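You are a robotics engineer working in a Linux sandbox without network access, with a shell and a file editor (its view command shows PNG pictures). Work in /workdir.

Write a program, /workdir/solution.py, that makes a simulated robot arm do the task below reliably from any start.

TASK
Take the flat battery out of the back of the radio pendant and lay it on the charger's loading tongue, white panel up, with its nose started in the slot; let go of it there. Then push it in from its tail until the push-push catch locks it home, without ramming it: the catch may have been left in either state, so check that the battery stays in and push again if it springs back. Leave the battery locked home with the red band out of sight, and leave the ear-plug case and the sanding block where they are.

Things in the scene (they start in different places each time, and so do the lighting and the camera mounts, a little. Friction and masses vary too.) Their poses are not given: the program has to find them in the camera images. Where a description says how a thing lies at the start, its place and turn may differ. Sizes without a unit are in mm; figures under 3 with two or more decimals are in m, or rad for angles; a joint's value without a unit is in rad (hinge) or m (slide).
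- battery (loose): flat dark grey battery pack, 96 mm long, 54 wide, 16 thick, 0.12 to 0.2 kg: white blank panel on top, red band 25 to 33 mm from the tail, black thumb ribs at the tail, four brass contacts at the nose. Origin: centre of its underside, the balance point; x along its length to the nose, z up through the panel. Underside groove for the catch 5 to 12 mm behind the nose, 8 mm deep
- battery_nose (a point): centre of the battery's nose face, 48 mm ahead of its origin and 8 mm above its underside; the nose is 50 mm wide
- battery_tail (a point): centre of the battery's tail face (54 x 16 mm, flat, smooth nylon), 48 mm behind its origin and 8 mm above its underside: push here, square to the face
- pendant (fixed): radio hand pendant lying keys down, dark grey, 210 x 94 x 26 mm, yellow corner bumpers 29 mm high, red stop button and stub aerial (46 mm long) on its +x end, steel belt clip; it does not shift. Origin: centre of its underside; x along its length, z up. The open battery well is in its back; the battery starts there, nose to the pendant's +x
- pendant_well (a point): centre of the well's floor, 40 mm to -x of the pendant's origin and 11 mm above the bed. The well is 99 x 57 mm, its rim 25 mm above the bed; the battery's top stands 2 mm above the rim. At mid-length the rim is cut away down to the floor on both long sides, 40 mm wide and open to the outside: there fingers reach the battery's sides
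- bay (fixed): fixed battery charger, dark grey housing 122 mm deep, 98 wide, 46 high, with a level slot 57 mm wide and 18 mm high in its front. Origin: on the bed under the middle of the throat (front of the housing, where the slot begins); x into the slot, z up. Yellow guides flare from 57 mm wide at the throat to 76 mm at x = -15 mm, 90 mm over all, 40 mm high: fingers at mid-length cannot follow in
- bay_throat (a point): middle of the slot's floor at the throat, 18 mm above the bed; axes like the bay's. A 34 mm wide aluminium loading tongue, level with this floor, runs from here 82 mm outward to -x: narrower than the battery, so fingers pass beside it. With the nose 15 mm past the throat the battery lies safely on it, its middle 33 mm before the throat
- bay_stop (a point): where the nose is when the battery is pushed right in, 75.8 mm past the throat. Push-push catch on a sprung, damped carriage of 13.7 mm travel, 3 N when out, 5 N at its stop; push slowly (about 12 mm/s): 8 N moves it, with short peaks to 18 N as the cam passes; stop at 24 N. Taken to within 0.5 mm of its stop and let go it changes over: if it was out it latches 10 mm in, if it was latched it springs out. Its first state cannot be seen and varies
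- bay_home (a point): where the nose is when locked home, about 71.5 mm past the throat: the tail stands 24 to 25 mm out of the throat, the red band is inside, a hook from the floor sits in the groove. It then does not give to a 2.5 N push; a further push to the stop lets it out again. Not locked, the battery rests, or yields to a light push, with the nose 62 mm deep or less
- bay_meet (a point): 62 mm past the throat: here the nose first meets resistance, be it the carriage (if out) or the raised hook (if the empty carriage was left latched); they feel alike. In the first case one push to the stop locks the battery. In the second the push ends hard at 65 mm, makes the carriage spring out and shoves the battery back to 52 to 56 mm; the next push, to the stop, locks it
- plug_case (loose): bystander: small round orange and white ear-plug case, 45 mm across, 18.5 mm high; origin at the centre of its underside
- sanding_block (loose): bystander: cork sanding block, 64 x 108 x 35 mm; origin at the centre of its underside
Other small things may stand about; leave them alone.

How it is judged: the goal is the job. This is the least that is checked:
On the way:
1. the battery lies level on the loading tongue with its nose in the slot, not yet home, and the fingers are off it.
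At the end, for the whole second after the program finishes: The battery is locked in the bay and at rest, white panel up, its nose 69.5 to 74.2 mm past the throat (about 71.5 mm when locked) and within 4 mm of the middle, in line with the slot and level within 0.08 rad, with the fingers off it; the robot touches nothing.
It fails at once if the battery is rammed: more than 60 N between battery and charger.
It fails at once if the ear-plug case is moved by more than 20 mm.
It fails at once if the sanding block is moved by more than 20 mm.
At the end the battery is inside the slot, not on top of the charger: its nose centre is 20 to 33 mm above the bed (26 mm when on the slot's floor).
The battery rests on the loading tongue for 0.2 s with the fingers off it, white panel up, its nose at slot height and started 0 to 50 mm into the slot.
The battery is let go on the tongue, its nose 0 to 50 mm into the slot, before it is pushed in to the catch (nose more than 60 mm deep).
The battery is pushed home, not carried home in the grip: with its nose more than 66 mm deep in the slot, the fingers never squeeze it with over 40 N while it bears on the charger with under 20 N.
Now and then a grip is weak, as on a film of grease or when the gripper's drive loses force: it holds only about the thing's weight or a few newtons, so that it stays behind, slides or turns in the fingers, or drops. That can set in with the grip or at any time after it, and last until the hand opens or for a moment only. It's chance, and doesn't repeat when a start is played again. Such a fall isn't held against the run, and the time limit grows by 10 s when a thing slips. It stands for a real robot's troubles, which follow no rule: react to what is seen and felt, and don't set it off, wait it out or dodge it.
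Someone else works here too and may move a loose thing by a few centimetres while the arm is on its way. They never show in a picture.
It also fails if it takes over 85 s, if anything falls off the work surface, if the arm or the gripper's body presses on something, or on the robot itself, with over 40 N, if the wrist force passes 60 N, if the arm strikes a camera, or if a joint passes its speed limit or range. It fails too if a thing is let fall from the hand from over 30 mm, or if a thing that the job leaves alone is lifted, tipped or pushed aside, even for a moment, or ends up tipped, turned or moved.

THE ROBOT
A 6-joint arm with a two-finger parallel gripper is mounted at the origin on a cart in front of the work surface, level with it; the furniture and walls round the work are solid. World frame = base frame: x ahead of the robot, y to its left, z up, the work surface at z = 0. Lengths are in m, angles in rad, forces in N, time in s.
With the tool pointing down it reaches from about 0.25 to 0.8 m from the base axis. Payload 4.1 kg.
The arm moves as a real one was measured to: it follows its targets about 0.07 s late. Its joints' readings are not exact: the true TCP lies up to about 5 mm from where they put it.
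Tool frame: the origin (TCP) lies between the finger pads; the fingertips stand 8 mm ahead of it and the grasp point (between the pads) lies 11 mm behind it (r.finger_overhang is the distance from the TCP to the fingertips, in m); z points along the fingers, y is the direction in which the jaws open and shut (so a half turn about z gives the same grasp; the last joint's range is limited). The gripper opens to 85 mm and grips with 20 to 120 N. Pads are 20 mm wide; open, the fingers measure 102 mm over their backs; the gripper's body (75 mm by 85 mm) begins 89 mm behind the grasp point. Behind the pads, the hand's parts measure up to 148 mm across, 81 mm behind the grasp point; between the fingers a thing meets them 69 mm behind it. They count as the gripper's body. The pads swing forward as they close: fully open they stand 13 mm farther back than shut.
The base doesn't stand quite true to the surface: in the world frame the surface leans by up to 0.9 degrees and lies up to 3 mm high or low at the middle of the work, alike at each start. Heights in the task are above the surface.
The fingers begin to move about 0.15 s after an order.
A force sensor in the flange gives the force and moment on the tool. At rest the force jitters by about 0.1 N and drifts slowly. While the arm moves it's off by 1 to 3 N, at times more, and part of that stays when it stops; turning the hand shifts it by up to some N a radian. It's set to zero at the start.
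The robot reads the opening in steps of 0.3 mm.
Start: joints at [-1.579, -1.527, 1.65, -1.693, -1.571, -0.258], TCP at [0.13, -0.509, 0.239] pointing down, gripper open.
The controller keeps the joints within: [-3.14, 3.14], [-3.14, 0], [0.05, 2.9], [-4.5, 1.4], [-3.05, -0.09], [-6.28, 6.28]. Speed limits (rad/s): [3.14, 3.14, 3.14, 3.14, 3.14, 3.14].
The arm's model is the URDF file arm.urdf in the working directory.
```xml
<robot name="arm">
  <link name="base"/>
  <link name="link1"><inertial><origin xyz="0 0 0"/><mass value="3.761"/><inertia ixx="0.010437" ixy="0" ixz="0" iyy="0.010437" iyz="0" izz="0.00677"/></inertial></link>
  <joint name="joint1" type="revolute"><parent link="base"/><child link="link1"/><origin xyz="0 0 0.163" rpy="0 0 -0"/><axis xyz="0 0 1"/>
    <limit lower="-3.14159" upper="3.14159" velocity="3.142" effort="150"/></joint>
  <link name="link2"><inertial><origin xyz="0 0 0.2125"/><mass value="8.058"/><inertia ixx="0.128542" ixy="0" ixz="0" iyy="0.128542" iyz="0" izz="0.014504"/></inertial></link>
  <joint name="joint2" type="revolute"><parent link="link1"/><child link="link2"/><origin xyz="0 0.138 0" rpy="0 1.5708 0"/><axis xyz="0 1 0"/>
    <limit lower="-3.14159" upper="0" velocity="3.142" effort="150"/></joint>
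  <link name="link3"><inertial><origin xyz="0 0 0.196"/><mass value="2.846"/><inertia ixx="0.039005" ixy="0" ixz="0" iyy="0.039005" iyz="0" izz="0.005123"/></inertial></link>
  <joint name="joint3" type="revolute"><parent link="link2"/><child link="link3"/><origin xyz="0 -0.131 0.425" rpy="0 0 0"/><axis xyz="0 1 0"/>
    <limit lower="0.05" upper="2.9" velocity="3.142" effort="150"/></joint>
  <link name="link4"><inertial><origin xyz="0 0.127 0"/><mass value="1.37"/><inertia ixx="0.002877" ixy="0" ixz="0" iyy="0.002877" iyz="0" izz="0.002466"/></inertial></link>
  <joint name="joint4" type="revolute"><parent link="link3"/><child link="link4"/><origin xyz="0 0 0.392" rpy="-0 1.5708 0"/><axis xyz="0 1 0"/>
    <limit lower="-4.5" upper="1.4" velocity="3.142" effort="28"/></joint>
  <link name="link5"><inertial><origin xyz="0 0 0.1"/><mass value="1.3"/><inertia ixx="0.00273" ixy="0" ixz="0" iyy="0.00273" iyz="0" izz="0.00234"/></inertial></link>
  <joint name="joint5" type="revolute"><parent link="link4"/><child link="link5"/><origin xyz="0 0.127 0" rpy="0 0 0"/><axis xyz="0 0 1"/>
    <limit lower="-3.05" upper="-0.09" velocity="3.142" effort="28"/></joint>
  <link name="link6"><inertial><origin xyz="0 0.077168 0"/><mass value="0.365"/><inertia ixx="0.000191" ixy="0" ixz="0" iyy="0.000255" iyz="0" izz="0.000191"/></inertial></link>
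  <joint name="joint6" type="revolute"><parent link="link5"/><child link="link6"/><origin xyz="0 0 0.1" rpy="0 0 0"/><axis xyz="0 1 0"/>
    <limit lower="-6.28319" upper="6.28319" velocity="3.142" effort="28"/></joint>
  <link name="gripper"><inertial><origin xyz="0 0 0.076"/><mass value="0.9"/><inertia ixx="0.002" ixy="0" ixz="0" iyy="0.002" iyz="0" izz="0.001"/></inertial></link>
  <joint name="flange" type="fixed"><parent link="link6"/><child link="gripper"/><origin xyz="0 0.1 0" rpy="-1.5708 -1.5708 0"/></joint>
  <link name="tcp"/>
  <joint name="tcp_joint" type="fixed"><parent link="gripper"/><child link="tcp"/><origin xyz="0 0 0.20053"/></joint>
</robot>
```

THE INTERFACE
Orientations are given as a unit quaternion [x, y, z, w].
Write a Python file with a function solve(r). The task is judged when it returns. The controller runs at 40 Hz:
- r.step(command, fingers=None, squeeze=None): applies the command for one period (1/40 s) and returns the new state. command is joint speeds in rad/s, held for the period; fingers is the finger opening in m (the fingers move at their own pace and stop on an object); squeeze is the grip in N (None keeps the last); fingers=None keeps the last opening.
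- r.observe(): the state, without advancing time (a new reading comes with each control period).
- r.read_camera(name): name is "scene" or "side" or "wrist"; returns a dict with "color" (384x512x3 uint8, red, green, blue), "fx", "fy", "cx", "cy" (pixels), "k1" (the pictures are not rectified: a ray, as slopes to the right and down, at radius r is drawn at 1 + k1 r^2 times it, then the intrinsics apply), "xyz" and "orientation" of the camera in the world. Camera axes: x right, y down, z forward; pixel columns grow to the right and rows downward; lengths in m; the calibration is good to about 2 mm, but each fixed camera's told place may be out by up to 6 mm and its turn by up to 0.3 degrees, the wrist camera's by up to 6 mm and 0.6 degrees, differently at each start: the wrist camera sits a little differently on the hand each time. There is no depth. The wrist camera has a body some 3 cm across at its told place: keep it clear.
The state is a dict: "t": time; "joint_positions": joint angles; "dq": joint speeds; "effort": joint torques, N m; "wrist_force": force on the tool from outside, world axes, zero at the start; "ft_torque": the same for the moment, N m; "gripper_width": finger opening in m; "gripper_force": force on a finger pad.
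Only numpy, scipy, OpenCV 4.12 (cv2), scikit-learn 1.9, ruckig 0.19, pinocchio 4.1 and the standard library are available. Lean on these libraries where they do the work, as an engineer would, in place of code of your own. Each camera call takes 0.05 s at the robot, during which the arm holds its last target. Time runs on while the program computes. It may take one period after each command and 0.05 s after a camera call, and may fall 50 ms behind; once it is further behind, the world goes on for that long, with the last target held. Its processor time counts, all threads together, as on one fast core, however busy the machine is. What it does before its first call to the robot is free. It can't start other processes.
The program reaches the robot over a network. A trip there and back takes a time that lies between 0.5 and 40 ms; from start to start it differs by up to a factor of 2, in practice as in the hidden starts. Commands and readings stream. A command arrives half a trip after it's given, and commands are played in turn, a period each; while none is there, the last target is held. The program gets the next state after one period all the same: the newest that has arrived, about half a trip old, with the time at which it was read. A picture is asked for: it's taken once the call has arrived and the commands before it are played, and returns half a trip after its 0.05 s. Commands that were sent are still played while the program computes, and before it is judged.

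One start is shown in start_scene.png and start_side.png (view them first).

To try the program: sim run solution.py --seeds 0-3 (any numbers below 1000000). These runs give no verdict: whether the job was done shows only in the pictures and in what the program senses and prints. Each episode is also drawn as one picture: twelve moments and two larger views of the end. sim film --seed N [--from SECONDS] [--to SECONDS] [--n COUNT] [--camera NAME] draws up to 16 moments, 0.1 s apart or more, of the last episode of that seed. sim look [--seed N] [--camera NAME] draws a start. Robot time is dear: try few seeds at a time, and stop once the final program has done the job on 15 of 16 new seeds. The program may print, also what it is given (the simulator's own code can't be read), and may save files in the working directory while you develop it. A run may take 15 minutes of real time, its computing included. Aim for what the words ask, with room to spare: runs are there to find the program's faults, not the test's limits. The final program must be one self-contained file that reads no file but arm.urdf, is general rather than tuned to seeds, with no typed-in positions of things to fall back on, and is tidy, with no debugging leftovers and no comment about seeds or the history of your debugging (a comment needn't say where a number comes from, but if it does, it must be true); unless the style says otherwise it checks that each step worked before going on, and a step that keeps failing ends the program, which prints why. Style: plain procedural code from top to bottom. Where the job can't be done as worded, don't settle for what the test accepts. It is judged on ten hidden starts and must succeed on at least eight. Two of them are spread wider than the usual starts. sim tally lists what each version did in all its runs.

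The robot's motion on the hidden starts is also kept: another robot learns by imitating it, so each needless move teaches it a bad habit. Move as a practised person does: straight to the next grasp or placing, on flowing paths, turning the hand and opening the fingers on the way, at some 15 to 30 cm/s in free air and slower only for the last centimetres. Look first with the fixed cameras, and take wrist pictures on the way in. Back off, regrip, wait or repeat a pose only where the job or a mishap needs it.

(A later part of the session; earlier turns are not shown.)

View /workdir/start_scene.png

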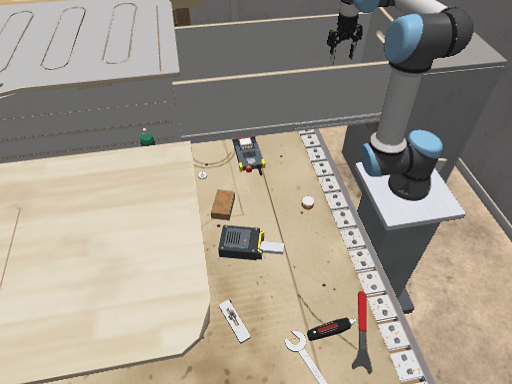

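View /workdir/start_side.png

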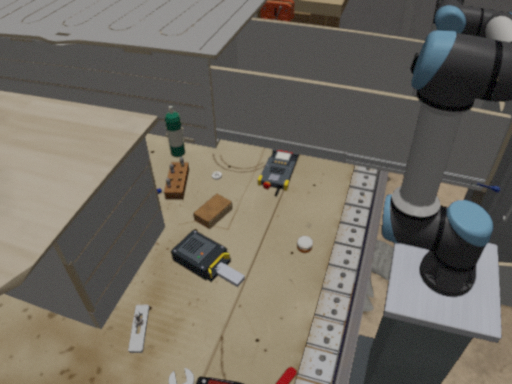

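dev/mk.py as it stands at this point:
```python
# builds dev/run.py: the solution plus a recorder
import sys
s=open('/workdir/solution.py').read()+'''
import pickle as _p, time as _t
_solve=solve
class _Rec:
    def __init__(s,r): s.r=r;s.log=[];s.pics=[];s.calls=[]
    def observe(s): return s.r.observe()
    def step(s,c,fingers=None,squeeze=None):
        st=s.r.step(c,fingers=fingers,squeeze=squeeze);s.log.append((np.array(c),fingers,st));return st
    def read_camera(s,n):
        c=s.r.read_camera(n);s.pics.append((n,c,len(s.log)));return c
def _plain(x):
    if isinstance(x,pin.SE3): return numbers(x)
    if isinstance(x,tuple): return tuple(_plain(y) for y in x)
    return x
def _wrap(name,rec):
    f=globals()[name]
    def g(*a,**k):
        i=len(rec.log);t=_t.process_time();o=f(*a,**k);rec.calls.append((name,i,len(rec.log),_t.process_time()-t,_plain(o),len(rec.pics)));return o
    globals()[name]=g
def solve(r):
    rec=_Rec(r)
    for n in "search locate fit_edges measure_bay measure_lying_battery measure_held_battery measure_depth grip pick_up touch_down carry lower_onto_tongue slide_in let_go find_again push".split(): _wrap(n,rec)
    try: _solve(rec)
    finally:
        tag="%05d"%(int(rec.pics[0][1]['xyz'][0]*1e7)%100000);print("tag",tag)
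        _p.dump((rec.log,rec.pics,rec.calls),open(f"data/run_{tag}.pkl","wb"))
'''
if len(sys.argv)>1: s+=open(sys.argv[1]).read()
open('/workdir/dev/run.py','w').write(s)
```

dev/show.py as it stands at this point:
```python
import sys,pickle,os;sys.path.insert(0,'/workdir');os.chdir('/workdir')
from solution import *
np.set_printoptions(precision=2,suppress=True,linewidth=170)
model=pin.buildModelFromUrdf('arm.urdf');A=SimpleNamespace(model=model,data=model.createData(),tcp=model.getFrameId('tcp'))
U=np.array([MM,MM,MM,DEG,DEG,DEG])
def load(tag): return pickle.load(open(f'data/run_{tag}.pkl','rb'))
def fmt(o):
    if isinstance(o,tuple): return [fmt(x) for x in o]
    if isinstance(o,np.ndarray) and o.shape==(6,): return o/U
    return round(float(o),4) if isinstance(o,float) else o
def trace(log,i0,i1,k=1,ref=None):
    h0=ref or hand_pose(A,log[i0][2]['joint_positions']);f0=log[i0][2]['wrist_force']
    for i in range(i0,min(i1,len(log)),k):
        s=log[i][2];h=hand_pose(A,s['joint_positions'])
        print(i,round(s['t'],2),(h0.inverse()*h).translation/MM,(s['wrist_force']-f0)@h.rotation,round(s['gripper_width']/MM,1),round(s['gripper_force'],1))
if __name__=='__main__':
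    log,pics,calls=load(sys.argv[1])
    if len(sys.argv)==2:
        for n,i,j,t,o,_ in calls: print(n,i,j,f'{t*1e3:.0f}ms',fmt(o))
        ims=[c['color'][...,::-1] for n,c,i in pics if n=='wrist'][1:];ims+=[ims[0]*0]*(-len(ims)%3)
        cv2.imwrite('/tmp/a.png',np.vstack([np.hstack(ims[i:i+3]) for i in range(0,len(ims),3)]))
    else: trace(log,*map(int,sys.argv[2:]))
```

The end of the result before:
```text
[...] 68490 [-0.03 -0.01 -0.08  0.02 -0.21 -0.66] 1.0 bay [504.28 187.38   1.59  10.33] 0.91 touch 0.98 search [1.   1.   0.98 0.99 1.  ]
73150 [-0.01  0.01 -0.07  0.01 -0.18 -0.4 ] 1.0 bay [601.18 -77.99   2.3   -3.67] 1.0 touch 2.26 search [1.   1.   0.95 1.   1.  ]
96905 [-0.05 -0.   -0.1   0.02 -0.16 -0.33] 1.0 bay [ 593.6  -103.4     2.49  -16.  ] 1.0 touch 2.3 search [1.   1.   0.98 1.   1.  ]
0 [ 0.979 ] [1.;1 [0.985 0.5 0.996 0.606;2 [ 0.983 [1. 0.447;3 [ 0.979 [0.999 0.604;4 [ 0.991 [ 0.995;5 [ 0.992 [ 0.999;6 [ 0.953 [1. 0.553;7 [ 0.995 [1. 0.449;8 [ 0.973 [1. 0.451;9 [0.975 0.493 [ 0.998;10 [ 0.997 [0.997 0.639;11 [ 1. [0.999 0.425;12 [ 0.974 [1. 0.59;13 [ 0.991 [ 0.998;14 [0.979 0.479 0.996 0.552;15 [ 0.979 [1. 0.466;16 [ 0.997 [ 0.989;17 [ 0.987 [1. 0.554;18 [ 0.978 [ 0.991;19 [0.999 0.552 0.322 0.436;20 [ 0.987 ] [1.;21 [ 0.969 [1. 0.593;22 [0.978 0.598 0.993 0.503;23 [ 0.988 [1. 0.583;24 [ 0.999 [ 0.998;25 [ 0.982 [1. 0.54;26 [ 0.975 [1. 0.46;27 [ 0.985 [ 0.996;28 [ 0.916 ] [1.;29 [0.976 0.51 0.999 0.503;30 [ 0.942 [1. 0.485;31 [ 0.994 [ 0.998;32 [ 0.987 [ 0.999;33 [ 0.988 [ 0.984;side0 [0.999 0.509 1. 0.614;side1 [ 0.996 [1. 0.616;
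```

```bash
cd /workdir; cat > dev/drop.py <<'E'

_step=_Rec.step;_st={'n':None,'done':False}
_plan=plan;_carry=carry
def carry(arm,bay,held):
    if _st['n'] is None:
        n=len(_plan(arm.pose,[(seat(bay,0,.04),.28)],.45))+17
        f=[.3,.5,.7,.8,.9,1.05][int(arm.robot.pics[0][1]['xyz'][0]*1e7)%6];_st['n']=len(arm.robot.log)+int(f*n)-6;print('drop at',f)
    return _carry(arm,bay,held)
def _s(s,c,fingers=None,squeeze=None):
    if _st['n'] is not None and 0<=len(s.log)-_st['n']<7: fingers=.062
    return _step(s,c,fingers,squeeze)
_Rec.step=_s
E
rm data/run_*; python3 dev/mk.py dev/drop.py; sim run dev/run.py --seeds 10-15
```

```text
seed 10: ran (24.1 s, 0.06 s of it while the program computed)
  peaks (forces smoothed over 0.04 s; joint_speed as a share of its limit): {'wrist_N': 24.42, 'joint_speed': 0.25}
  printed:
    drop at 0.3
    The battery slipped out of the fingers.
    Battery laid on the tongue, nose 16.0 mm in.
    The battery sprang back to 53.8 mm.
    Battery locked home, nose 72.2 mm in.
    tag 65246
seed 11: ran (20.67 s, 0.07 s of it while the program computed)
  peaks (forces smoothed over 0.04 s; joint_speed as a share of its limit): {'wrist_N': 24.19, 'joint_speed': 0.25}
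  printed:
    drop at 0.5
    The battery did not come away firmly.
    Battery laid on the tongue, nose 15.9 mm in.
    The battery sprang back to 53.9 mm.
    Battery locked home, nose 72.1 mm in.
    tag 70197
seed 12: ran (21.47 s, 0.16 s of it while the program computed)
  peaks (forces smoothed over 0.04 s; joint_speed as a share of its limit): {'wrist_N': 24.06, 'joint_speed': 0.34}
  printed:
    drop at 0.3
    The battery slipped out of the fingers.
    Battery laid on the tongue, nose 16.1 mm in.
    Battery locked home, nose 71.9 mm in.
    tag 53270
seed 13: ran (24.22 s, 0.08 s of it while the program computed)
  peaks (forces smoothed over 0.04 s; joint_speed as a share of its limit): {'wrist_N': 24.06, 'joint_speed': 0.58}
  printed:
    drop at 0.3
    The battery slipped out of the fingers.
    The battery did not come away firmly.
    Battery laid on the tongue, nose 16.0 mm in.
    The battery sprang back to 54.2 mm.
    Battery locked home, nose 71.8 mm in.
    tag 51888
seed 14: ran (23.01 s)
  peaks (forces smoothed over 0.04 s; joint_speed as a share of its limit): {'wrist_N': 23.61, 'joint_speed': 0.55}
  printed:
    drop at 0.8
    The battery slipped out of the fingers.
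    Battery laid on the tongue, nose 16.0 mm in.
    The battery sprang back to 54.3 mm.
    Battery locked home, nose 72.3 mm in.
    tag 52905
seed 15: ran (23.69 s)
  peaks (forces smoothed over 0.04 s; joint_speed as a share of its limit): {'wrist_N': 23.81, 'joint_speed': 0.29}
  printed:
    drop at 0.9
    The battery was not felt to land on the tongue.
    Battery laid on the tongue, nose 15.7 mm in.
    The battery sprang back to 53.2 mm.
    Battery locked home, nose 71.8 mm in.
    tag 08442
seed 10 drawn, picture: /workdir/pics/film_22_10.png
seed 11 drawn, picture: /workdir/pics/film_22_11.png
seed 12 drawn, picture: /workdir/pics/film_22_12.png
seed 13 drawn, picture: /workdir/pics/film_22_13.png
seed 14 drawn, picture: /workdir/pics/film_22_14.png
seed 15 drawn, picture: /workdir/pics/film_22_15.png
6 run
```

```bash
cd /workdir; for t in 65246 53270 51888 52905 08442; do echo == $t; python3 dev/show.py $t | grep -E "^(measure_l|measure_h|locate|grip|carry|lower|touch|find|pick)"; done; python3 - <<'E'
import sys;sys.path.insert(0,'dev')
from show import *
ims=[]
for t in "65246 53270 51888 52905 08442".split():
    log,pics,calls=load(t);k=[c for c in calls if c[0]=='find_again'][0][5]
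    ims.append(np.vstack([[c for n,c,i in pics[:k] if n=='wrist'][-1]['color'],pics[k][1]['color']])[:,80:460,::-1])
cv2.imwrite('/tmp/a.png',np.hstack(ims))
E
python3 dev/show.py 70197 178 250 2
```

View /tmp/a.png

```text
== 65246
locate 0 0 100ms [ 521.84 -289.23    0.    -17.1     0.09   -0.41]
locate 0 0 32ms [645.2  142.85  11.    95.54   0.34   0.24]
measure_lying_battery 153 153 20ms [649.29 139.02  11.75  96.15   0.34   0.25]
grip 191 205 12ms True
pick_up 0 205 229ms [array([649.29, 139.02,  11.75,  96.15,   0.34,   0.25]), array([ 0. ,  0. , -8.5,  0. , -0. ,  0. ])]
carry 205 253 51ms False
locate 278 278 24ms [627.91  89.21  11.    78.6    0.39   0.13]
find_again 253 278 54ms [627.91  89.21  11.    78.6    0.39   0.13]
measure_lying_battery 310 310 28ms [626.8   89.81  28.94  79.17   2.1    5.48]
grip 388 402 12ms True
pick_up 278 402 171ms [array([626.8 ,  89.81,  28.94,  79.17,   2.1 ,   5.48]), array([ 0. ,  0. , -8.5,  0. , -0. ,  0. ])]
carry 402 488 86ms True
measure_held_battery 488 488 12ms [-0.17 -0.02 -9.44  0.   -0.    0.  ]
touch_down 488 530 46ms 0.0315
lower_onto_tongue 488 530 82ms [array([ 528.63, -290.77,    3.9 ,  -11.36,    0.13,   -0.39]), array([-0.17, -0.02, -9.44,  0.  , -0.  ,  0.  ])]
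measure_lying_battery 619 619 24ms [ 497.41 -284.11   21.62  -11.4     0.13   -0.39]
== 53270
locate 0 0 212ms [546.81 -54.03   0.   -10.31   0.14  -0.39]
locate 0 0 52ms [599.09 132.18  11.    67.88   0.41   0.06]
measure_lying_battery 149 149 28ms [601.74 135.52  12.22  68.71   0.41   0.06]
grip 187 201 12ms True
pick_up 0 201 235ms [array([601.74, 135.52,  12.22,  68.71,   0.41,   0.06]), array([ 0. ,  0. , -8.5,  0. , -0. ,  0. ])]
carry 201 240 42ms False
locate 265 265 16ms [598.02 130.89  11.    67.77   0.41   0.06]
find_again 240 265 49ms [598.02 130.89  11.    67.77   0.41   0.06]
measure_lying_battery 295 295 28ms [597.3  130.14  21.42  67.9    8.33   4.58]
grip 375 389 12ms True
pick_up 265 389 165ms [array([597.3 , 130.14,  21.42,  67.9 ,   8.33,   4.58]), array([ 0. ,  0. , -8.5,  0. , -0. ,  0. ])]
carry 389 458 74ms True
measure_held_battery 458 458 16ms [-0.27 -0.04 -9.66 -0.1   0.    0.  ]
touch_down 458 497 35ms 0.0308
lower_onto_tongue 458 497 66ms [array([547.85, -55.83,   3.  , -11.93,   0.13,  -0.4 ]), array([-0.27, -0.04, -9.66, -0.1 ,  0.  ,  0.  ])]
measure_lying_battery 587 587 16ms [516.86 -48.59  20.4  -12.07   0.13  -0.4 ]
== 51888
locate 0 0 134ms [471.51 159.5    0.    -7.09   0.16  -0.38]
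locate 0 0 37ms [ 475.48 -158.08   11.     65.44    0.41    0.04]
measure_lying_battery 116 116 20ms [ 484.27 -153.7    14.38   66.24    0.41    0.05]
grip 154 168 11ms True
pick_up 0 168 191ms [array([ 484.27, -153.7 ,   14.38,   66.24,    0.41,    0.05]), array([ 0. ,  0. , -8.5,  0. , -0. ,  0. ])]
carry 168 211 41ms False
locate 236 236 20ms [ 491.59 -151.25   11.     66.66    0.41    0.05]
find_again 211 236 56ms [ 491.59 -151.25   11.     66.66    0.41    0.05]
measure_lying_battery 271 271 24ms [ 488.87 -142.72   21.79   66.63   -9.53   -0.81]
grip 351 365 11ms True
pick_up 236 365 162ms [array([ 488.87, -142.72,   21.79,   66.63,   -9.53,   -0.81]), array([ 0. ,  0. , -8.5,  0. , -0. ,  0. ])]
carry 365 367 3ms False
measure_lying_battery 376 376 16ms [ 489.07 -143.26   21.83   66.71   -9.53   -0.89]
find_again 367 376 26ms [ 489.07 -143.26   21.83   66.71   -9.53   -0.89]
measure_lying_battery 376 376 16ms [ 489.04 -143.25   21.85   66.71   -9.58   -0.84]
grip 388 402 11ms True
pick_up 376 402 44ms [array([ 489.04, -143.25,   21.85,   66.71,   -9.58,   -0.84]), array([  0.  ,   0.  , -14.41,   0.  ,  -0.  ,   0.  ])]
carry 402 479 81ms True
measure_held_battery 479 479 12ms [ -0.42  -0.14 -15.31   0.12  -0.     0.  ]
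touch_down 479 525 59ms 0.0341
lower_onto_tongue 479 525 90ms [array([476.93, 161.85,   0.65,  -7.39,   0.16,  -0.38]), array([ -0.42,  -0.14, -15.31,   0.12,  -0.  ,   0.  ])]
measure_lying_battery 615 615 19ms [445.42 166.99  19.31  -7.39   0.16  -0.38]
== 52905
locate 0 0 80ms [490.26 110.56   0.    14.23   0.29  -0.3 ]
locate 0 0 48ms [ 565.   -167.88   11.     89.43    0.36    0.21]
measure_lying_battery 124 124 20ms [ 565.26 -168.78   14.05   90.29    0.36    0.21]
grip 162 176 20ms True
pick_up 0 176 246ms [array([ 565.26, -168.78,   14.05,   90.29,    0.36,    0.21]), array([ 0. ,  0. , -8.5,  0. , -0. ,  0. ])]
carry 176 249 90ms False
locate 274 274 20ms [363.89  70.61  11.    20.     0.32  -0.27]
find_again 249 274 52ms [363.89  70.61  11.    20.     0.32  -0.27]
measure_lying_battery 303 303 24ms [357.45  68.41   2.05  19.91   0.32  -0.27]
grip 388 402 18ms True
pick_up 274 402 202ms [array([357.45,  68.41,   2.05,  19.91,   0.32,  -0.27]), array([ 0. ,  0. , -8.5,  0. , -0. ,  0. ])]
carry 402 447 63ms True
measure_held_battery 447 447 16ms [-0.63 -0.03 -9.42 -0.02  0.    0.  ]
touch_down 447 490 59ms 0.0288
lower_onto_tongue 447 490 103ms [array([490.45, 107.17,   1.11,  13.12,   0.29,  -0.3 ]), array([-0.63, -0.03, -9.42, -0.02,  0.  ,  0.  ])]
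measure_lying_battery 580 580 28ms [459.27 100.28  19.62  13.17   0.29  -0.3 ]
== 08442
locate 0 0 104ms [ 536.58 -218.27    0.    -12.77    0.13   -0.4 ]
locate 0 0 48ms [471.6   87.18  11.    63.41   0.42   0.03]
measure_lying_battery 136 136 28ms [478.66  84.7   12.76  64.98   0.42   0.04]
grip 174 188 16ms True
pick_up 0 188 279ms [array([478.66,  84.7 ,  12.76,  64.98,   0.42,   0.04]), array([ 0. ,  0. , -8.5,  0. , -0. ,  0. ])]
carry 188 261 100ms True
measure_held_battery 261 261 28ms [ -0.76  -0.67 -20.29  -0.86   7.11   0.  ]
touch_down 261 268 13ms None
lower_onto_tongue 261 268 72ms [array([ 541.9 , -226.17,    3.18,  -14.97,    0.11,   -0.4 ]), None]
locate 293 293 20ms [ 396.05 -241.52   11.    -44.26   -0.1    -0.4 ]
find_again 268 293 59ms [ 396.05 -241.52   11.    -44.26   -0.1    -0.4 ]
measure_lying_battery 326 326 24ms [ 389.87 -244.77    4.03  -43.15   -0.09   -0.41]
grip 411 425 17ms True
pick_up 293 425 210ms [array([ 389.87, -244.77,    4.03,  -43.15,   -0.09,   -0.41]), array([ 0. ,  0. , -8.5,  0. , -0. ,  0. ])]
carry 425 473 83ms True
measure_held_battery 473 473 24ms [ 0.14 -0.06 -9.17  0.04 -0.    0.  ]
touch_down 473 512 62ms 0.0308
lower_onto_tongue 473 512 115ms [array([ 542.03, -225.85,    3.53,  -14.88,    0.11,   -0.4 ]), array([ 0.14, -0.06, -9.17,  0.04, -0.  ,  0.  ])]
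measure_lying_battery 602 602 27ms [ 511.   -217.07   20.99  -14.9     0.11   -0.4 ]
178 4.76 [0. 0. 0.] [0. 0. 0.] 68.1 0.0
180 4.81 [-0.02  0.02 -2.56] [ 0.01 -0.2   0.27] 68.1 0.0
182 4.86 [-0.03  0.02 -4.26] [-0.5  -0.52  0.68] 68.1 0.0
184 4.91 [-0.05  0.06 -5.22] [-0.21 -0.27  0.22] 68.1 0.0
186 4.96 [-0.03  0.05 -5.56] [-0.43 -0.74  0.26] 68.1 0.0
188 5.01 [ 0.01  0.01 -5.6 ] [-0.5  -0.33  0.63] 68.1 0.0
190 5.06 [ 0.03 -0.01 -5.58] [-0.38 -0.5   0.58] 68.1 0.0
192 5.11 [ 0.03 -0.03 -5.56] [-0.53 -0.43  0.58] 65.5 0.0
194 5.16 [ 0.04 -0.03 -5.55] [-0.39 -0.6   0.33] 58.2 0.0
196 5.21 [ 0.15 -0.26 -5.28] [-4.91  3.61 28.44] 51.3 39.2
198 5.26 [ 0.32 -0.33 -4.99] [-1.87  0.86 10.74] 51.3 40.9
200 5.31 [ 0.32 -0.32 -4.99] [-1.95  0.79 10.55] 51.3 40.9
202 5.36 [ 0.32 -0.32 -4.98] [-1.6   0.65  9.68] 51.3 40.9
204 5.41 [ 0.29 -0.28 -4.98] [-0.28 -0.55  3.84] 51.3 41.8
206 5.46 [ 0.12 -0.09 -4.86] [-0.95 -0.45 -1.88] 52.3 27.6
208 5.51 [-0.03  0.09 -4.22] [-0.4  -0.48 -0.8 ] 53.3 9.8
210 5.56 [ 0.04  0.01 -3.5 ] [-0.57 -0.54  0.04] 53.3 9.6
212 5.61 [ 0.09 -0.05 -3.52] [-0.89  0.01  1.17] 53.3 12.3
214 5.66 [ 0.1  -0.05 -3.93] [-0.3  -0.16  1.78] 53.0 14.5
216 5.71 [ 0.1  -0.04 -4.29] [-0.81 -0.45  1.69] 53.0 14.9
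218 5.76 [ 0.09 -0.05 -4.43] [-0.72 -0.72  1.88] 53.0 15.0
220 5.81 [ 0.09 -0.05 -4.46] [-0.76 -0.34  2.13] 53.0 15.0
222 5.86 [ 0.08 -0.03 -4.49] [-0.78 -1.16  0.59] 55.6 0.0
224 6.01 [ 0.04 -0.01 -4.54] [-0.63 -1.12  0.68] 68.1 0.0
226 6.06 [ 0.04 -0.01 -4.55] [-0.55 -1.04  0.69] 68.1 0.0
228 6.11 [ 0.01 -0.04 -4.62] [-0.68 -0.78  0.9 ] 68.1 0.0
230 6.16 [-0.02 -0.06 -4.78] [-0.69 -0.85  0.7 ] 68.1 0.0
232 6.21 [-0.08 -0.09 -5.04] [-0.32 -0.52  0.93] 68.1 0.0
234 6.26 [-0.16 -0.12 -5.34] [-0.53 -0.65  0.64] 68.1 0.0
236 6.31 [-0.23 -0.14 -5.56] [-0.75 -0.32  0.64] 68.1 0.0
238 6.36 [-0.26 -0.15 -5.69] [-0.74 -0.46  0.7 ] 68.1 0.0
240 6.41 [-0.26 -0.16 -5.72] [-0.63 -0.46  0.95] 68.1 0.0
242 6.46 [-0.26 -0.16 -5.72] [-0.64 -0.5   0.74] 68.1 0.0
244 6.51 [-0.26 -0.17 -5.71] [-0.44 -0.33  0.69] 65.5 0.0
246 6.56 [-0.26 -0.17 -5.71] [-0.44 -0.42  0.65] 58.2 0.0
248 6.61 [-0.26 -0.17 -5.71] [-0.42 -0.45  0.76] 61.9 0.0
```

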